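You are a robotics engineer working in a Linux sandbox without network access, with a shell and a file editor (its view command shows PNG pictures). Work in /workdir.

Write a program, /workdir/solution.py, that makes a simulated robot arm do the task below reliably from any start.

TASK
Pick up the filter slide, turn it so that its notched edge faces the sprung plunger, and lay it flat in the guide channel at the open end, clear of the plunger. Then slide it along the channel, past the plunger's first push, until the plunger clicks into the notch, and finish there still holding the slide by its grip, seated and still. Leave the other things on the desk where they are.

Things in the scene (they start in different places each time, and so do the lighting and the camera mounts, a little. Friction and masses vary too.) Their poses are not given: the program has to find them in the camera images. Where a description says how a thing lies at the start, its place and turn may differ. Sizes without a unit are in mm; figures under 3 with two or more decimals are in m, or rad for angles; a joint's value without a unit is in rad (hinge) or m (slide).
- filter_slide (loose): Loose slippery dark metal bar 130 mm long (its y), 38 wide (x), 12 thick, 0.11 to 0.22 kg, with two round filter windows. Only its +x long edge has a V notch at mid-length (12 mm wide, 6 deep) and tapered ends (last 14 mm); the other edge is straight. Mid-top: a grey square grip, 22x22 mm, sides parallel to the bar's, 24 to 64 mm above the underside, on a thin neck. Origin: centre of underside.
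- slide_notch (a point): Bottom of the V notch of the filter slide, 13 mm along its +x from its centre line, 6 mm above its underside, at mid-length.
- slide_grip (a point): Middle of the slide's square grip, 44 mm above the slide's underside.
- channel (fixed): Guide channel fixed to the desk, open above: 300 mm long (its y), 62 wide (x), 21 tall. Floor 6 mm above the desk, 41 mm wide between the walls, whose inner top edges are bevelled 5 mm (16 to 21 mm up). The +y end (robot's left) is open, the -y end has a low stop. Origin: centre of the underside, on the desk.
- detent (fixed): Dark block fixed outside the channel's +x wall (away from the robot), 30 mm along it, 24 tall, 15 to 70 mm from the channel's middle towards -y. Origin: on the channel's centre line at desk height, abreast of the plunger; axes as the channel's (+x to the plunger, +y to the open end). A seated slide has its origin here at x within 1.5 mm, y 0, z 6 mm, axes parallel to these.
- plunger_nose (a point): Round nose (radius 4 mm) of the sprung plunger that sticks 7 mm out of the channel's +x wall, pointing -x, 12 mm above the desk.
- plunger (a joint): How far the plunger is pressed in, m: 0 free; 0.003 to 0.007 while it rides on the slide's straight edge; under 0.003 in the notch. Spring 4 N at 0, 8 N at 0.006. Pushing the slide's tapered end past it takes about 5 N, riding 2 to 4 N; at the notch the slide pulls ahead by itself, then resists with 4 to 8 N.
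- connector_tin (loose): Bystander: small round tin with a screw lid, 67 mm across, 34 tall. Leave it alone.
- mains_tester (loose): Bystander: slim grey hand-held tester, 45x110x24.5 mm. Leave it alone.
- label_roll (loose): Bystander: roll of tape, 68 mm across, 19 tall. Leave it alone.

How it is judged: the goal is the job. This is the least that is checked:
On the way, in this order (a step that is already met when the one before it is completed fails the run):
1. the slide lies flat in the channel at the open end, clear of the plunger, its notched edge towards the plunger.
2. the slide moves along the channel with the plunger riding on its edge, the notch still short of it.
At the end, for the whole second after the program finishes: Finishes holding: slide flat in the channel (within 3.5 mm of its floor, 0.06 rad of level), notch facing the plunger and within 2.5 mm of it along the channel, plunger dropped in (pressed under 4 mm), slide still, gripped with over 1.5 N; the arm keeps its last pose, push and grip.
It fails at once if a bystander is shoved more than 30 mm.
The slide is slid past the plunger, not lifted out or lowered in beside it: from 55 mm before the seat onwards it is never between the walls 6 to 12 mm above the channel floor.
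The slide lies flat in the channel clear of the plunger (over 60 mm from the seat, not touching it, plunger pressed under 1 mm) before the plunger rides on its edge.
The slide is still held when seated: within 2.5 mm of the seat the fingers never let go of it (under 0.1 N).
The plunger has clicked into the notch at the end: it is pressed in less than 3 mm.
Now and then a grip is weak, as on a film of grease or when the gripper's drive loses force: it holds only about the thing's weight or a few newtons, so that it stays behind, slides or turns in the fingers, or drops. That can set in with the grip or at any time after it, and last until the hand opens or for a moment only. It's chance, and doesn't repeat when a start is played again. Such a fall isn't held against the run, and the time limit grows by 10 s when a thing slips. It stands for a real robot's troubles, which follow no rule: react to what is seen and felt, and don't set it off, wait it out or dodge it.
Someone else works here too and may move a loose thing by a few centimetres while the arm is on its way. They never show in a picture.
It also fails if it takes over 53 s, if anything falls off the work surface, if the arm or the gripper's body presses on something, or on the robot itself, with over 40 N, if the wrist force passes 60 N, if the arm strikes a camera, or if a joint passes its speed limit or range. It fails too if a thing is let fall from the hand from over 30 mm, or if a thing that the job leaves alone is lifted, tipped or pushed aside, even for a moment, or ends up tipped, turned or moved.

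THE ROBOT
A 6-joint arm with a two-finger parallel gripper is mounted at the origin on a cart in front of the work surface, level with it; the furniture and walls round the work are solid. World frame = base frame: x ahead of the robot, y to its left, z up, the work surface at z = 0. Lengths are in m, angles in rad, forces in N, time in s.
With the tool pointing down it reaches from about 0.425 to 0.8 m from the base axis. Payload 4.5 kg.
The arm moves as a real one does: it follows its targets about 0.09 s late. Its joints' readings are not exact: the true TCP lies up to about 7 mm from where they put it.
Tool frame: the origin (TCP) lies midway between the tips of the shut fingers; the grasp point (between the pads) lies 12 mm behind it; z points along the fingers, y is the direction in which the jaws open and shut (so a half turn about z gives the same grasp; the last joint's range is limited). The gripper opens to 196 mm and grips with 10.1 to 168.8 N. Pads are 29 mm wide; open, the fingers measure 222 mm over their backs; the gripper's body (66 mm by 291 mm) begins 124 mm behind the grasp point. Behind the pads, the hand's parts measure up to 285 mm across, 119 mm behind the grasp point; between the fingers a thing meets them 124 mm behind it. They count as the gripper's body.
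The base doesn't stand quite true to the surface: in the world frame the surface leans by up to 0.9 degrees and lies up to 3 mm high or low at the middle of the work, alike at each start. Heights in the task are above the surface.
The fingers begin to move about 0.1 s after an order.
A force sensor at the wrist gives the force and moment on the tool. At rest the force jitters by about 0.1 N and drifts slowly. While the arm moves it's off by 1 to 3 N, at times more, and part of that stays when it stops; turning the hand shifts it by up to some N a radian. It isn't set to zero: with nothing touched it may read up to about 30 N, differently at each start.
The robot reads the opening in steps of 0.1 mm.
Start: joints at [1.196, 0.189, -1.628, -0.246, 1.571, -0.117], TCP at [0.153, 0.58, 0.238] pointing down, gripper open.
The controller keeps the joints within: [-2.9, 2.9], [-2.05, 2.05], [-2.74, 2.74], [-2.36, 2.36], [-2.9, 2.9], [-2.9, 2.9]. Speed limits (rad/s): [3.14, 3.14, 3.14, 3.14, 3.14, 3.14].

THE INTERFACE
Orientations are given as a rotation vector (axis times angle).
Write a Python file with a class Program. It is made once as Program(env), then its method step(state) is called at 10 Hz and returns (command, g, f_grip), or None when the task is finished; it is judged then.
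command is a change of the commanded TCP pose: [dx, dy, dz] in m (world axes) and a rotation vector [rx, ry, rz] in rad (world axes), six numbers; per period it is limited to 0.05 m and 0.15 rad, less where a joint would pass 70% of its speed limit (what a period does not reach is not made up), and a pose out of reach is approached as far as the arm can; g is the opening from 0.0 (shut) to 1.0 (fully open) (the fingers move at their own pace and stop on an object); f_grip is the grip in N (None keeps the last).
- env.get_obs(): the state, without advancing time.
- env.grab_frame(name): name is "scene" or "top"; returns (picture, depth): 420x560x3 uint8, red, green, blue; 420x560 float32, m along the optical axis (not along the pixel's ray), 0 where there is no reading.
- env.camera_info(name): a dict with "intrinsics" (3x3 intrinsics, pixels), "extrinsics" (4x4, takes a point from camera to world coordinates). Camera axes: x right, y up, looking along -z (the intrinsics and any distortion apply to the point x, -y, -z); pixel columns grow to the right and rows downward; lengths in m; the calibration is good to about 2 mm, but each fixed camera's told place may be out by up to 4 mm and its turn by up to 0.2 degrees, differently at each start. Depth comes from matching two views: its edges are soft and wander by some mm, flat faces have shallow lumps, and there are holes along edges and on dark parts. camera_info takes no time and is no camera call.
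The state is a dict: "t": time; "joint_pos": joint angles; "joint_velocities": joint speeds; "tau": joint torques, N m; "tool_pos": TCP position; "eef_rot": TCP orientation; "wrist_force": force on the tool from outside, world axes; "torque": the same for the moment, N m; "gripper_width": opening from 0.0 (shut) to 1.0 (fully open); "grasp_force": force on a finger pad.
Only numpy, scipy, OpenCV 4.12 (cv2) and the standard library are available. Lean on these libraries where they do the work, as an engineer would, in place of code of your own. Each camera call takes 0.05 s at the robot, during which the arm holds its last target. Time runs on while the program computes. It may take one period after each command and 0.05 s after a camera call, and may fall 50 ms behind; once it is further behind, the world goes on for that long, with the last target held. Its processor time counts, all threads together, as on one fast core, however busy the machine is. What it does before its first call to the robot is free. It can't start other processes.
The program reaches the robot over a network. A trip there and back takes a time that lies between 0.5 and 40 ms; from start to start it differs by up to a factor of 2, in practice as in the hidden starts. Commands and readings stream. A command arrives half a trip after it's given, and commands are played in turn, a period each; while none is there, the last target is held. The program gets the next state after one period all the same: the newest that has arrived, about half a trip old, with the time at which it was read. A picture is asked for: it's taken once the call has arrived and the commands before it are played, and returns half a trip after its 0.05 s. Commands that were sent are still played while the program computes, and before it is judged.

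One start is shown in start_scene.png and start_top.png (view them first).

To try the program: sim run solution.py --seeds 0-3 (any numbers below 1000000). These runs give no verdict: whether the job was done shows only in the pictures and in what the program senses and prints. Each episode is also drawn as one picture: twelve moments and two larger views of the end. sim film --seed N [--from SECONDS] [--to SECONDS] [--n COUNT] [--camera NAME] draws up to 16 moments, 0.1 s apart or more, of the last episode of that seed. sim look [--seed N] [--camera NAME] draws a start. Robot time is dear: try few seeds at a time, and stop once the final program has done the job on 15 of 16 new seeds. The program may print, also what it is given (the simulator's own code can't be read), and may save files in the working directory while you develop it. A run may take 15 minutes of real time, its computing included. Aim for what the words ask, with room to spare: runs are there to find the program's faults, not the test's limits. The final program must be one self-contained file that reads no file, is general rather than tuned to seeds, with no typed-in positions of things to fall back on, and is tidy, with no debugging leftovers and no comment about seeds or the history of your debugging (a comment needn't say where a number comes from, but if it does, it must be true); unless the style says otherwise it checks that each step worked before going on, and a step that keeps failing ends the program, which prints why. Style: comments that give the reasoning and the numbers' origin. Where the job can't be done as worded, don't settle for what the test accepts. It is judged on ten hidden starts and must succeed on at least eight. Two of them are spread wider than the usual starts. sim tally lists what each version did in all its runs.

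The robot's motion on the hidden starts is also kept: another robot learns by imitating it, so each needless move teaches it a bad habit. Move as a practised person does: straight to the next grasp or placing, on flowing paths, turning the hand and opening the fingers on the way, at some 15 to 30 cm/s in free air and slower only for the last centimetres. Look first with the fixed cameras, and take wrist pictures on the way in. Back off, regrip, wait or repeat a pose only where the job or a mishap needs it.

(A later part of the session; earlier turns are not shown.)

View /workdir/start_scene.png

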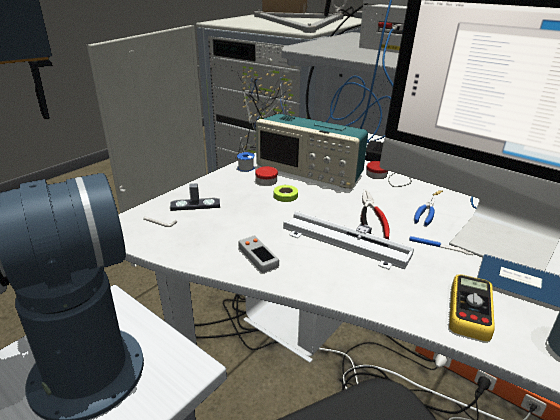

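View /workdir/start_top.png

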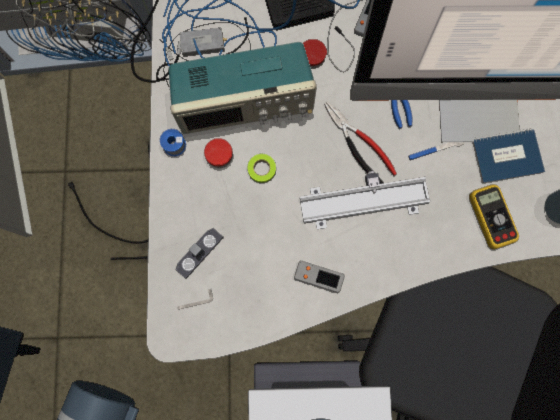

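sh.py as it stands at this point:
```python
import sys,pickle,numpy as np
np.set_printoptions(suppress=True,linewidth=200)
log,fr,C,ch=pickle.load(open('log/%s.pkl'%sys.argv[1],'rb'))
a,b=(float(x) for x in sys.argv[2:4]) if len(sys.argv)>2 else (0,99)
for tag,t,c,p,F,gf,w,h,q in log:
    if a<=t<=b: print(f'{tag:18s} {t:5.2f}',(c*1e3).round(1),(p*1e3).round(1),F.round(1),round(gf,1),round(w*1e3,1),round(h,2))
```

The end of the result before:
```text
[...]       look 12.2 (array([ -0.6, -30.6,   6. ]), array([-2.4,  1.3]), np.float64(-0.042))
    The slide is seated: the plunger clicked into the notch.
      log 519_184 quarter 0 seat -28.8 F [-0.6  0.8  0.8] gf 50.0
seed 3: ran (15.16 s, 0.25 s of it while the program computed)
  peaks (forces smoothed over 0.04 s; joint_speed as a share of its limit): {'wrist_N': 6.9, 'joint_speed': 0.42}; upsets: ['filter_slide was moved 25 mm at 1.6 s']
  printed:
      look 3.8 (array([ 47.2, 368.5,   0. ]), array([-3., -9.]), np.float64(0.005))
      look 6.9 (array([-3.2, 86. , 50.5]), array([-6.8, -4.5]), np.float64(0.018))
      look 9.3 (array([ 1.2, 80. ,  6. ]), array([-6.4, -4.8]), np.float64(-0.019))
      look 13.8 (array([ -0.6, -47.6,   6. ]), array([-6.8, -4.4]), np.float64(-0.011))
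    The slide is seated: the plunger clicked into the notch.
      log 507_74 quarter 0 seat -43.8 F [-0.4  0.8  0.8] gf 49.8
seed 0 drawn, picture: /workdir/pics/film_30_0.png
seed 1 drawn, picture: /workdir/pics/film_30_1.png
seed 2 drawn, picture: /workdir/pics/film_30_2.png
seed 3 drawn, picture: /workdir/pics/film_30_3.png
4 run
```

```bash
cd /workdir; python3 sh.py 548_79; python3 sh.py 559_130 9 20
```

View /workdir/pics/film_30_0.png

```text
pick/follow         0.00 [-239.9  725.4  242.9] [-241.3  727.1  243.6] [0. 0. 0.] 0.0 196.0 1.32
pick/follow         0.49 [-234.3  718.5  240.5] [-241.3  726.9  243.6] [0. 0. 0.] 0.0 196.0 1.32
pick/follow         0.59 [-223.1  704.7  235.5] [-239.2  724.7  243.3] [0. 0. 0.] 0.0 183.9 1.34
pick/follow         0.69 [-207.8  685.7  228.7] [-232.6  716.7  240.1] [0. 0. 0.] 0.0 163.1 1.37
pick/follow         0.79 [-191.   664.9  221.3] [-221.   702.6  235. ] [0. 0. 0.] 0.0 141.0 1.4
pick/follow         0.89 [-174.3  644.2  213.9] [-205.7  683.7  228.2] [0. 0. 0.] 0.0 118.9 1.43
pick/follow         0.99 [-157.5  623.4  206.4] [-189.   663.1  220.8] [0. 0. 0.] 0.0 96.8 1.46
pick/follow         1.09 [-140.8  602.7  199. ] [-172.2  642.3  213.4] [0. 0. 0.] 0.0 76.0 1.49
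pick/follow         1.19 [-124.   581.9  191.6] [-155.5  621.6  206. ] [0. 0. 0.] 0.0 70.7 1.51
pick/follow         1.29 [-107.3  561.2  184.1] [-138.7  600.9  198.5] [0. 0. 0.] 0.0 70.1 1.54
pick/follow         1.39 [-90.6 540.5 176.7] [-122.   580.1  191.4] [0. 0. 0.] 0.0 70.0 1.57
pick/follow         1.49 [-73.8 519.7 169.3] [-105.   559.5  184.8] [0. 0. 0.] 0.0 70.0 1.6
pick/follow         1.59 [-57.1 499.  161.9] [-88.3 538.8 177.5] [0. 0. 0.] 0.0 70.0 1.63
pick/follow         1.69 [-40.3 478.2 154.4] [-71.5 518.  170.1] [0. 0. 0.] 0.0 70.0 1.66
pick/follow         1.79 [-23.6 457.5 147. ] [-54.8 497.3 162.7] [0. 0. 0.] 0.0 70.0 1.69
pick/follow         1.89 [ -6.8 436.7 139.6] [-38.  476.6 155.3] [0. 0. 0.] 0.0 70.0 1.72
pick/follow         1.99 [  9.9 416.  132.1] [-21.5 455.8 147.6] [0. 0. 0.] 0.0 70.0 1.74
pick/follow         2.09 [ 26.7 395.3 124.7] [ -5.3 434.9 139.6] [0. 0. 0.] 0.0 70.0 1.77
pick/follow         2.19 [ 42.  376.2 117.3] [ 11.5 414.2 132.2] [0. 0. 0.] 0.0 70.0 1.8
pick/follow         2.29 [ 53.2 362.4 109.9] [ 27.9 393.8 124.8] [0. 0. 0.] 0.0 70.0 1.82
pick/follow         2.39 [ 58.8 355.5 103. ] [ 42.5 375.5 117.4] [0. 0. 0.] 0.0 70.0 1.83
pick/follow         2.56 [ 60.2 353.8  96.6] [ 54.1 360.8 109.2] [0. 0. 0.] 0.0 70.0 1.83
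pick/follow         2.66 [ 60.2 353.8  88.8] [ 58.9 356.1 103.6] [0. 0. 0.] 0.0 70.0 1.83
pick/follow         2.76 [ 60.2 353.8  79. ] [ 60.9 354.3  97. ] [0. 0. 0.] 0.0 70.0 1.83
pick/follow         2.86 [ 60.2 353.8  68.3] [ 60.9 354.3  88.5] [0. 0. 0.] 0.0 70.0 1.83
pick/follow         2.96 [ 60.2 353.8  57.7] [ 60.6 354.3  78.4] [0. 0. 0.] 0.0 70.0 1.83
pick/follow         3.06 [ 60.2 353.8  47. ] [ 60.5 354.3  67.7] [0. 0. 0.] 0.0 70.0 1.83
pick/follow         3.16 [ 60.2 353.8  37.8] [ 60.5 354.3  57. ] [0. 0. 0.] 0.0 70.0 1.83
pick/follow         3.26 [ 60.2 353.8  32.5] [ 60.4 354.3  46.6] [0. 0. 0.] 0.0 70.0 1.83
pick/shut           3.36 [ 60.2 353.8  31. ] [ 60.2 354.2  37.9] [-0.   0.  -0.8] 0.0 70.0 1.83
pick/shut           3.46 [ 60.2 353.8  31. ] [ 60.1 354.1  33. ] [-0.   0.  -0.2] 0.0 70.0 1.83
pick/shut           3.56 [ 60.2 353.8  31. ] [ 60.4 354.2  31.7] [ 0.   0.  -0.3] 0.0 57.9 1.83
pick/shut           3.66 [ 60.2 353.8  31. ] [ 60.6 354.2  31.7] [ 0. -0.  0.] 0.0 37.1 1.83
carry/follow        3.76 [ 60.2 353.8  34.2] [ 60.6 354.2  31.8] [0.3 0.  0.5] 50.0 21.7 1.83
carry/follow        3.92 [ 60.2 353.8  43.7] [ 60.3 354.1  31.8] [ 1.   0.1 -1.4] 50.0 21.7 1.83
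carry/follow        4.02 [ 60.2 353.8  56.4] [ 58.7 353.9  34.3] [-0.2 -0.  -4.8] 50.0 21.7 1.83
carry/follow        4.12 [ 60.2 353.8  69.1] [ 59.3 353.9  44.5] [ 0.1  0.  -2.1] 50.0 21.7 1.83
carry/follow        4.22 [ 59.8 352.   78.6] [ 59.9 353.9  57.4] [ 0.1  0.  -1.9] 50.0 21.7 1.82
carry/follow        4.32 [ 58.4 345.   81.8] [ 60.1 353.7  69.7] [ 0.1  0.2 -1.3] 50.0 21.7 1.78
carry/follow        4.42 [ 55.7 331.   81.8] [ 59.8 351.2  78.6] [-0.4  0.5 -0.5] 50.0 21.7 1.7
carry/follow        4.52 [ 51.8 311.7  81.8] [ 58.9 343.3  82.4] [0.5 0.7 0.4] 50.0 21.7 1.58
carry/follow        4.62 [ 47.6 290.7  81.8] [ 55.3 328.9  82.2] [ 0.   0.5 -1.6] 50.0 21.7 1.46
carry/follow        4.72 [ 43.5 269.7  81.8] [ 51.5 309.8  82.1] [-0.   0.2 -1.7] 50.0 21.7 1.34
carry/follow        4.82 [ 39.3 248.7  81.8] [ 47.4 289.   82.1] [-0.1  0.1 -2.2] 50.0 21.7 1.21
carry/follow        4.92 [ 35.1 227.7  81.8] [ 43.3 268.   82.1] [-0.1  0.1 -2.3] 50.0 21.7 1.09
carry/follow        5.02 [ 30.9 206.7  81.8] [ 39.1 247.   82.1] [-0.1  0.1 -0.6] 50.0 21.7 0.96
carry/follow        5.12 [ 26.8 185.7  81.8] [ 34.9 226.   82.1] [-0.1  0.1 -1.9] 50.0 21.7 0.84
carry/follow        5.22 [ 22.6 164.7  81.8] [ 30.8 205.   82.1] [-0.1  0.2 -2.2] 50.0 21.7 0.72
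carry/follow        5.32 [ 18.4 143.6  81.8] [ 26.6 184.   82.1] [-0.2  0.2 -1.3] 50.0 21.7 0.59
carry/follow        5.42 [ 14.2 122.6  81.8] [ 22.5 163.1  82.1] [-0.2  0.2 -3.3] 50.0 21.7 0.47
carry/follow        5.52 [ 10.4 103.4  81.8] [ 18.3 142.1  82.1] [-0.2  0.2 -0.6] 50.0 21.7 0.36
carry/follow        5.62 [ 7.6 89.4 81.8] [ 14.2 121.4  82.2] [-0.2  0.1 -2. ] 50.0 21.7 0.27
carry/follow        5.72 [ 6.2 82.3 81.8] [ 10.5 103.   82.2] [-0.3 -0.2 -3.1] 50.0 21.7 0.23
carry/follow        5.82 [ 5.9 80.6 81.8] [ 7.9 89.8 82.2] [-0.3 -0.4 -2.5] 50.0 21.7 0.22
lay/follow          5.92 [ 6.5 80.  79.9] [ 6.5 83.2 82.2] [-0.3 -0.2 -2.1] 50.0 21.7 0.22
lay/follow          6.08 [ 8.4 78.3 74.4] [ 6.5 81.  82.3] [-0.3  0.4 -1. ] 50.0 21.7 0.22
lay/follow          6.18 [10.3 76.6 67.1] [ 7.8 80.2 80.5] [-0.3  0.5 -0.6] 50.0 21.7 0.22
lay/follow          6.28 [11.  76.  61.6] [ 9.4 78.6 74.7] [-0.2  0.4 -1.5] 50.0 21.7 0.22
lay                 6.38 [11.  76.  58.3] [10.6 77.1 67.4] [-0.1  0.2 -2.5] 50.0 21.7 0.22
lay                 6.48 [11.  76.  56.8] [11.  76.5 61.8] [-0.1  0.3 -2.9] 50.0 21.7 0.22
lay/lower           6.58 [11.  76.  55.3] [11.  76.5 58.6] [0. 0. 0.] 50.0 21.7 0.22
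lay/lower           6.68 [11.  76.  53.8] [11.2 76.4 57.1] [ 0.1 -0.   0.4] 50.0 21.7 0.22
lay/lower           6.78 [11.  76.  52.3] [11.3 76.4 55.7] [ 0.1 -0.   0.3] 50.0 21.7 0.22
lay/lower           6.88 [11.  76.  50.8] [11.3 76.3 54.2] [ 0.  -0.   0.3] 50.0 21.7 0.22
lay/lower           6.98 [11.  76.  49.3] [11.3 76.3 52.7] [ 0.  -0.   0.3] 50.0 21.7 0.22
lay/lower           7.08 [11.  76.  47.8] [11.2 76.4 51.1] [0.  0.  0.6] 50.0 21.7 0.22
lay/lower           7.18 [11.  76.  46.3] [11.2 76.4 49.6] [ 0. -0.  0.] 50.0 21.7 0.22
lay/lower           7.28 [11.  76.  44.8] [11.2 76.3 48.1] [ 0.  -0.   0.2] 50.0 21.7 0.22
lay/lower           7.38 [11.  76.  43.3] [11.2 76.3 46.6] [0.  0.  0.6] 50.0 21.7 0.22
lay/lower           7.48 [11.  76.  41.8] [11.2 76.3 45.1] [ 0.  -0.   0.5] 50.0 21.7 0.22
lay/lower           7.58 [11.  76.  40.3] [11.2 76.3 43.6] [ 0.  -0.   0.5] 50.0 21.7 0.22
lay/lower           7.68 [11.  76.  38.8] [11.2 76.3 42.1] [0.  0.  0.6] 50.0 21.7 0.22
lay/lower           7.78 [11.  76.  38.2] [11.2 76.4 40.6] [ 0.  -0.   0.8] 50.0 21.7 0.22
lay/lower           7.88 [11.  76.  37.6] [11.2 76.4 39.3] [ 0.  -0.   0.2] 50.0 21.7 0.22
lay/lower           7.98 [11. 76. 37.] [11.2 76.4 38.6] [0.  0.  0.7] 50.0 21.7 0.22
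lay                 8.08 [11.  76.  37.1] [11.3 76.3 38.1] [-0.9  0.8  3.8] 50.0 21.7 0.22
seat/push           8.18 [10.6 74.  37.4] [11.6 76.2 38. ] [-3.7  1.5  8.2] 50.0 21.7 0.22
seat/push           8.34 [10.5 70.  37.7] [11.5 75.9 38. ] [-1.7  3.2  7. ] 50.0 21.7 0.22
seat/push           8.44 [10.5 64.  38. ] [11.1 73.8 38. ] [-0.3  2.7  6.1] 50.0 21.7 0.22
seat/push           8.54 [10.5 58.  38.1] [10.5 69.7 38.1] [-0.1  1.1  2.1] 50.0 21.7 0.22
seat/push           8.64 [10.5 52.  38. ] [10.2 63.8 38.2] [-0.   0.2  0.9] 50.0 21.7 0.22
seat/push           8.74 [10.5 46.  38. ] [10.2 57.6 38.3] [ 0.  -0.  -0.1] 50.0 21.7 0.22
seat/push           8.84 [10.5 40.  38. ] [10.4 51.5 38.3] [ 0.  -0.   0.7] 50.0 21.7 0.22
seat/push           8.94 [10.5 34.  37.9] [10.5 45.5 38.4] [ 0.  -0.  -0.3] 50.0 21.7 0.22
seat/push           9.04 [10.5 28.  37.9] [10.6 39.5 38.4] [ 0.   0.  -0.1] 50.0 21.7 0.22
seat/push           9.14 [10.5 22.4 37.8] [10.6 33.5 38.4] [ 0.1 -0.   0.8] 50.0 21.7 0.22
seat/push           9.24 [10.5 17.6 37.8] [10.6 27.5 38.4] [ 0.  -0.   0.5] 50.0 21.7 0.22
seat/push           9.34 [10.5 13.4 37.8] [10.6 22.1 38.4] [ 0.  -0.1  0.4] 50.0 21.7 0.22
seat/push           9.44 [10.5  9.4 37.8] [10.6 17.3 38.4] [ 0.  -0.   0.8] 50.0 21.7 0.22
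seat/push           9.54 [10.5  5.4 37.8] [10.6 13.1 38.4] [0.  0.1 0.8] 50.0 21.7 0.22
seat/push           9.64 [ 9.9  1.4 38.1] [10.7  9.9 38.2] [-4.5  5.3  6.7] 50.0 21.7 0.22
seat/push           9.74 [ 9.3 -2.6 38.4] [10.5  6.3 38.2] [-5.2  5.8  7.5] 50.0 21.7 0.22
seat/push           9.84 [ 8.6 -6.6 38.7] [ 9.8  2.5 38.2] [-5.7  6.1  6.5] 50.0 21.7 0.22
seat/push           9.94 [  8.2 -10.6  38.7] [ 9.  -1.4 38.3] [-3.7  4.9  2.5] 50.0 21.7 0.22
seat/push          10.04 [  8.2 -14.6  38.7] [ 8.8 -5.4 38.7] [0.1 4.  0.3] 50.0 21.7 0.22
seat/push          10.14 [  8.2 -18.6  38.7] [ 8.8 -9.7 39. ] [0.1 3.8 0.9] 50.0 21.7 0.22
seat/push          10.24 [  8.2 -22.6  38.7] [  8.8 -13.9  39.1] [0.4 3.9 0.7] 50.0 21.7 0.22
seat/push          10.34 [  8.2 -26.6  38.7] [  8.7 -18.2  39.2] [0.8 3.9 0.5] 50.0 21.7 0.22
seat/push          10.44 [  8.2 -30.6  38.7] [  8.7 -22.4  39.3] [1.1 4.  1.1] 50.0 21.7 0.22
seat/push          10.54 [  8.3 -33.7  38.6] [  8.7 -26.5  39.3] [ 1.5  4.1 -0.1] 50.0 21.7 0.22
seat/push          10.64 [  8.4 -36.1  38.6] [  8.7 -30.4  39.3] [1.7 3.9 0.2] 50.0 21.7 0.22
seat/push          10.74 [  8.5 -37.9  38.5] [  8.7 -33.6  39.2] [1.8 3.8 0.4] 50.0 21.7 0.22
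seat/push          10.84 [  8.6 -39.3  38.5] [  8.7 -36.   39.2] [1.7 3.6 0.7] 50.0 21.7 0.22
seat/push          10.94 [  8.7 -40.5  38.5] [  8.8 -37.8  39.1] [1.3 3.4 0.8] 50.0 21.7 0.22
seat/push          11.04 [  8.7 -41.7  38.5] [  8.8 -39.2  39. ] [1.  3.3 0.6] 50.0 21.7 0.22
seat/push          11.14 [  8.7 -42.9  38.4] [  8.8 -40.4  39. ] [0.9 3.3 0.1] 50.0 21.7 0.22
seat/push          11.24 [  8.7 -44.1  38.4] [  8.8 -41.6  39. ] [0.7 3.2 0.4] 50.0 21.7 0.22
seat/push          11.34 [  8.7 -45.3  38.4] [  8.8 -42.8  38.9] [0.6 3.2 0.3] 50.0 21.7 0.22
seat/push          11.44 [  8.7 -46.5  38.3] [  8.8 -44.   38.9] [0.5 3.2 0.3] 50.0 21.7 0.22
seat/push          11.54 [  8.7 -47.7  38.3] [  8.8 -45.2  38.8] [0.4 3.1 0.6] 50.0 21.7 0.22
seat/push          11.64 [  8.7 -48.9  38.3] [  8.8 -46.5  38.8] [0.2 2.3 0.3] 50.0 21.7 0.22
seat/push          11.74 [  8.7 -50.1  38.2] [  8.8 -48.   38.9] [0.4 1.  0.1] 50.0 21.7 0.22
seat/push          11.84 [  9.  -51.1  38.2] [  8.8 -50.4  39.4] [ 3.2 -6.1  0.7] 50.0 21.7 0.22
seat/push          11.94 [  9.  -51.8  38.3] [  8.9 -52.2  39.7] [ 0.9 -2.5  1.5] 50.0 21.7 0.22
seat/push          12.04 [  9.  -52.6  38.2] [  9.  -52.4  39.2] [ 0.6 -2.7  0.8] 50.0 21.7 0.22
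seat/push          12.14 [  9.  -53.2  38.2] [  8.9 -52.4  38.9] [ 0.1 -2.1  0.7] 50.0 21.7 0.22
seat/push          12.24 [  9.  -53.7  38.2] [  8.9 -52.5  38.7] [-0.2 -1.3  0.8] 50.0 21.7 0.22
seat/push          12.34 [  9.  -53.9  38.2] [  9.  -52.7  38.5] [-0.4 -0.5  0.3] 50.0 21.7 0.22
seat/push          12.44 [  9.  -54.2  38.2] [  9.1 -53.   38.5] [-0.1 -0.1  0.7] 50.0 21.7 0.22
seat/push          12.54 [  9.  -54.2  38.2] [  9.2 -53.3  38.6] [-0.5  0.7  0.8] 50.0 21.7 0.22
seat/push          12.64 [  9.  -54.3  38.1] [  9.2 -53.4  38.5] [-0.8  0.9  0.6] 50.0 21.7 0.22
                   12.74 [  9.  -54.3  38.1] [  9.1 -53.5  38.4] [-1.2  1.   0.5] 50.0 21.7 0.22
lay/lower           9.03 [ 4.3 87.  38.7] [ 4.4 87.5 42. ] [-0.  -0.1  1. ] 50.0 21.7 -1.81
lay/lower           9.13 [ 4.3 87.  38.1] [ 4.4 87.5 40.5] [-0.1 -0.   0.6] 50.0 21.7 -1.81
lay/lower           9.23 [ 4.3 87.  37.5] [ 4.3 87.5 39.2] [-0.  -0.   0.2] 50.0 21.7 -1.81
lay/lower           9.33 [ 4.3 87.  36.9] [ 4.4 87.6 38.5] [-0.2  0.   1.5] 50.0 21.7 -1.81
lay                 9.43 [ 4.3 87.  37.1] [ 4.7 87.5 38.3] [-2.3 -0.3  5.5] 50.0 21.7 -1.81
seat/push           9.53 [ 3.7 85.  37.6] [ 4.8 87.5 38.1] [-5.1 -0.4  9.8] 50.0 21.7 -1.81
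seat/push           9.69 [ 3.7 81.  37.9] [ 4.7 87.4 38.1] [-1.   3.2  8.1] 50.0 21.7 -1.81
seat/push           9.79 [ 3.7 75.  38.2] [ 4.5 85.6 38.1] [0.3 2.5 6.2] 50.0 21.7 -1.81
seat/push           9.89 [ 3.7 69.  38.4] [ 4.1 81.2 38.2] [0.2 1.9 4.8] 50.0 21.7 -1.81
seat/push           9.99 [ 3.7 63.  38.5] [ 3.8 75.2 38.3] [0.1 1.3 3.3] 50.0 21.7 -1.81
seat/push          10.09 [ 3.7 57.5 38.6] [ 3.5 68.8 38.4] [0.1 1.1 3.4] 50.0 21.7 -1.81
seat/push          10.19 [ 3.7 52.8 38.7] [ 3.3 62.7 38.5] [0.1 0.8 2.6] 50.0 21.7 -1.81
seat/push          10.29 [ 3.7 48.6 38.7] [ 3.3 57.2 38.6] [0.  0.3 1.4] 50.0 21.7 -1.81
seat/push          10.39 [ 3.7 44.6 38.7] [ 3.3 52.4 38.7] [-0.   0.   0.1] 50.0 21.7 -1.81
seat/push          10.49 [ 3.7 40.6 38.6] [ 3.4 48.3 38.8] [-1.   0.6  0.7] 50.0 21.7 -1.81
seat/push          10.59 [ 3.2 36.6 38.7] [ 2.8 45.1 38.4] [-4.5  4.2  1.9] 50.0 21.7 -1.81
seat/push          10.69 [ 2.6 32.6 38.8] [ 2.6 41.5 38.4] [-5.2  5.   2.3] 50.0 21.7 -1.81
seat/push          10.79 [ 2.3 28.6 38.8] [ 2.3 37.7 38.5] [-2.6  4.2  1. ] 50.0 21.7 -1.81
seat/push          10.89 [ 2.3 24.6 38.7] [ 2.2 33.9 38.9] [-1.   4.   0.4] 50.0 21.7 -1.81
seat/push          10.99 [ 2.3 20.6 38.7] [ 2.2 29.4 39.1] [-1.   3.4  0.1] 50.0 21.7 -1.81
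seat/push          11.09 [ 2.3 16.6 38.7] [ 2.2 25.  39.1] [-1.2  3.2  0.3] 50.0 21.7 -1.81
seat/push          11.19 [ 2.3 12.6 38.6] [ 2.3 20.8 39.1] [-1.3  3.2  0.1] 50.0 21.7 -1.81
seat/push          11.29 [ 2.2  8.6 38.6] [ 2.3 16.7 39.1] [-1.2  3.2  0.4] 50.0 21.7 -1.81
seat/push          11.39 [ 2.2  4.7 38.5] [ 2.3 12.6 39.1] [-1.1  3.3  0.5] 50.0 21.7 -1.81
seat/push          11.49 [ 2.2  1.7 38.5] [ 2.3  8.6 39.1] [-0.9  3.3 -0.4] 50.0 21.7 -1.81
seat/push          11.59 [ 2.2 -0.6 38.5] [ 2.3  4.8 39.1] [-0.8  3.1  0.8] 50.0 21.7 -1.81
seat/push          11.69 [ 2.2 -2.4 38.5] [ 2.3  1.8 39.1] [-0.6  2.9  0.9] 50.0 21.7 -1.81
seat/push          11.79 [ 2.2 -3.8 38.4] [ 2.3 -0.5 39. ] [-0.5  2.9  0.3] 50.0 21.7 -1.81
seat/push          11.89 [ 2.2 -5.  38.4] [ 2.3 -2.2 39. ] [-0.4  2.8  0.1] 50.0 21.7 -1.81
seat/push          11.99 [ 2.2 -6.2 38.4] [ 2.3 -3.6 39. ] [-0.3  2.8  0.4] 50.0 21.7 -1.81
seat/push          12.09 [ 2.2 -7.4 38.3] [ 2.3 -4.8 39. ] [-0.2  2.8  0.4] 50.0 21.7 -1.81
seat/push          12.19 [ 2.2 -8.6 38.3] [ 2.3 -6.  39. ] [-0.1  2.8  0.3] 50.0 21.7 -1.81
seat/push          12.29 [ 2.2 -9.8 38.3] [ 2.3 -7.2 39. ] [-0.1  2.8  0.3] 50.0 21.7 -1.81
seat/push          12.39 [  2.2 -11.   38.2] [ 2.3 -8.4 39. ] [-0.1  2.5  0.4] 50.0 21.7 -1.81
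seat/push          12.49 [  2.2 -12.2  38.2] [ 2.3 -9.8 39. ] [0.1 1.1 0.6] 50.0 21.7 -1.81
seat/push          12.59 [  2.2 -13.   38.1] [  2.3 -11.6  39. ] [ 0.9 -3.2 -0.2] 50.0 21.7 -1.81
seat/push          12.69 [  2.2 -14.   38.2] [  2.4 -14.3  39.2] [ 0.9 -4.9  1.3] 50.0 21.7 -1.81
seat/push          12.79 [  2.2 -14.9  38.2] [  2.4 -14.6  39.1] [ 0.2 -3.4  1.2] 50.0 21.7 -1.81
seat/push          12.89 [  2.2 -15.6  38.2] [  2.5 -14.8  39.1] [-0.7 -2.6  1.4] 50.0 21.7 -1.81
seat/push          12.99 [  2.2 -16.2  38.2] [  2.5 -14.9  39. ] [-0.8 -1.7  1.1] 50.0 21.7 -1.81
seat/push          13.09 [  2.2 -16.5  38.2] [  2.5 -15.1  39. ] [-0.6 -0.8  0.5] 50.0 21.7 -1.81
seat/push          13.19 [  2.2 -16.7  38.2] [  2.4 -15.4  39. ] [ 0.1 -0.   0.5] 50.0 21.7 -1.81
seat/push          13.29 [  2.2 -16.9  38.1] [  2.5 -15.7  39. ] [0.4 0.  0.3] 50.0 21.7 -1.81
seat/push          13.39 [  2.2 -17.1  38.1] [  2.4 -16.   39. ] [0.5 0.2 0.5] 50.0 21.7 -1.81
                   13.49 [  2.2 -17.1  38.1] [  2.4 -16.1  38.9] [0.3 0.8 0.5] 50.0 21.7 -1.81
```

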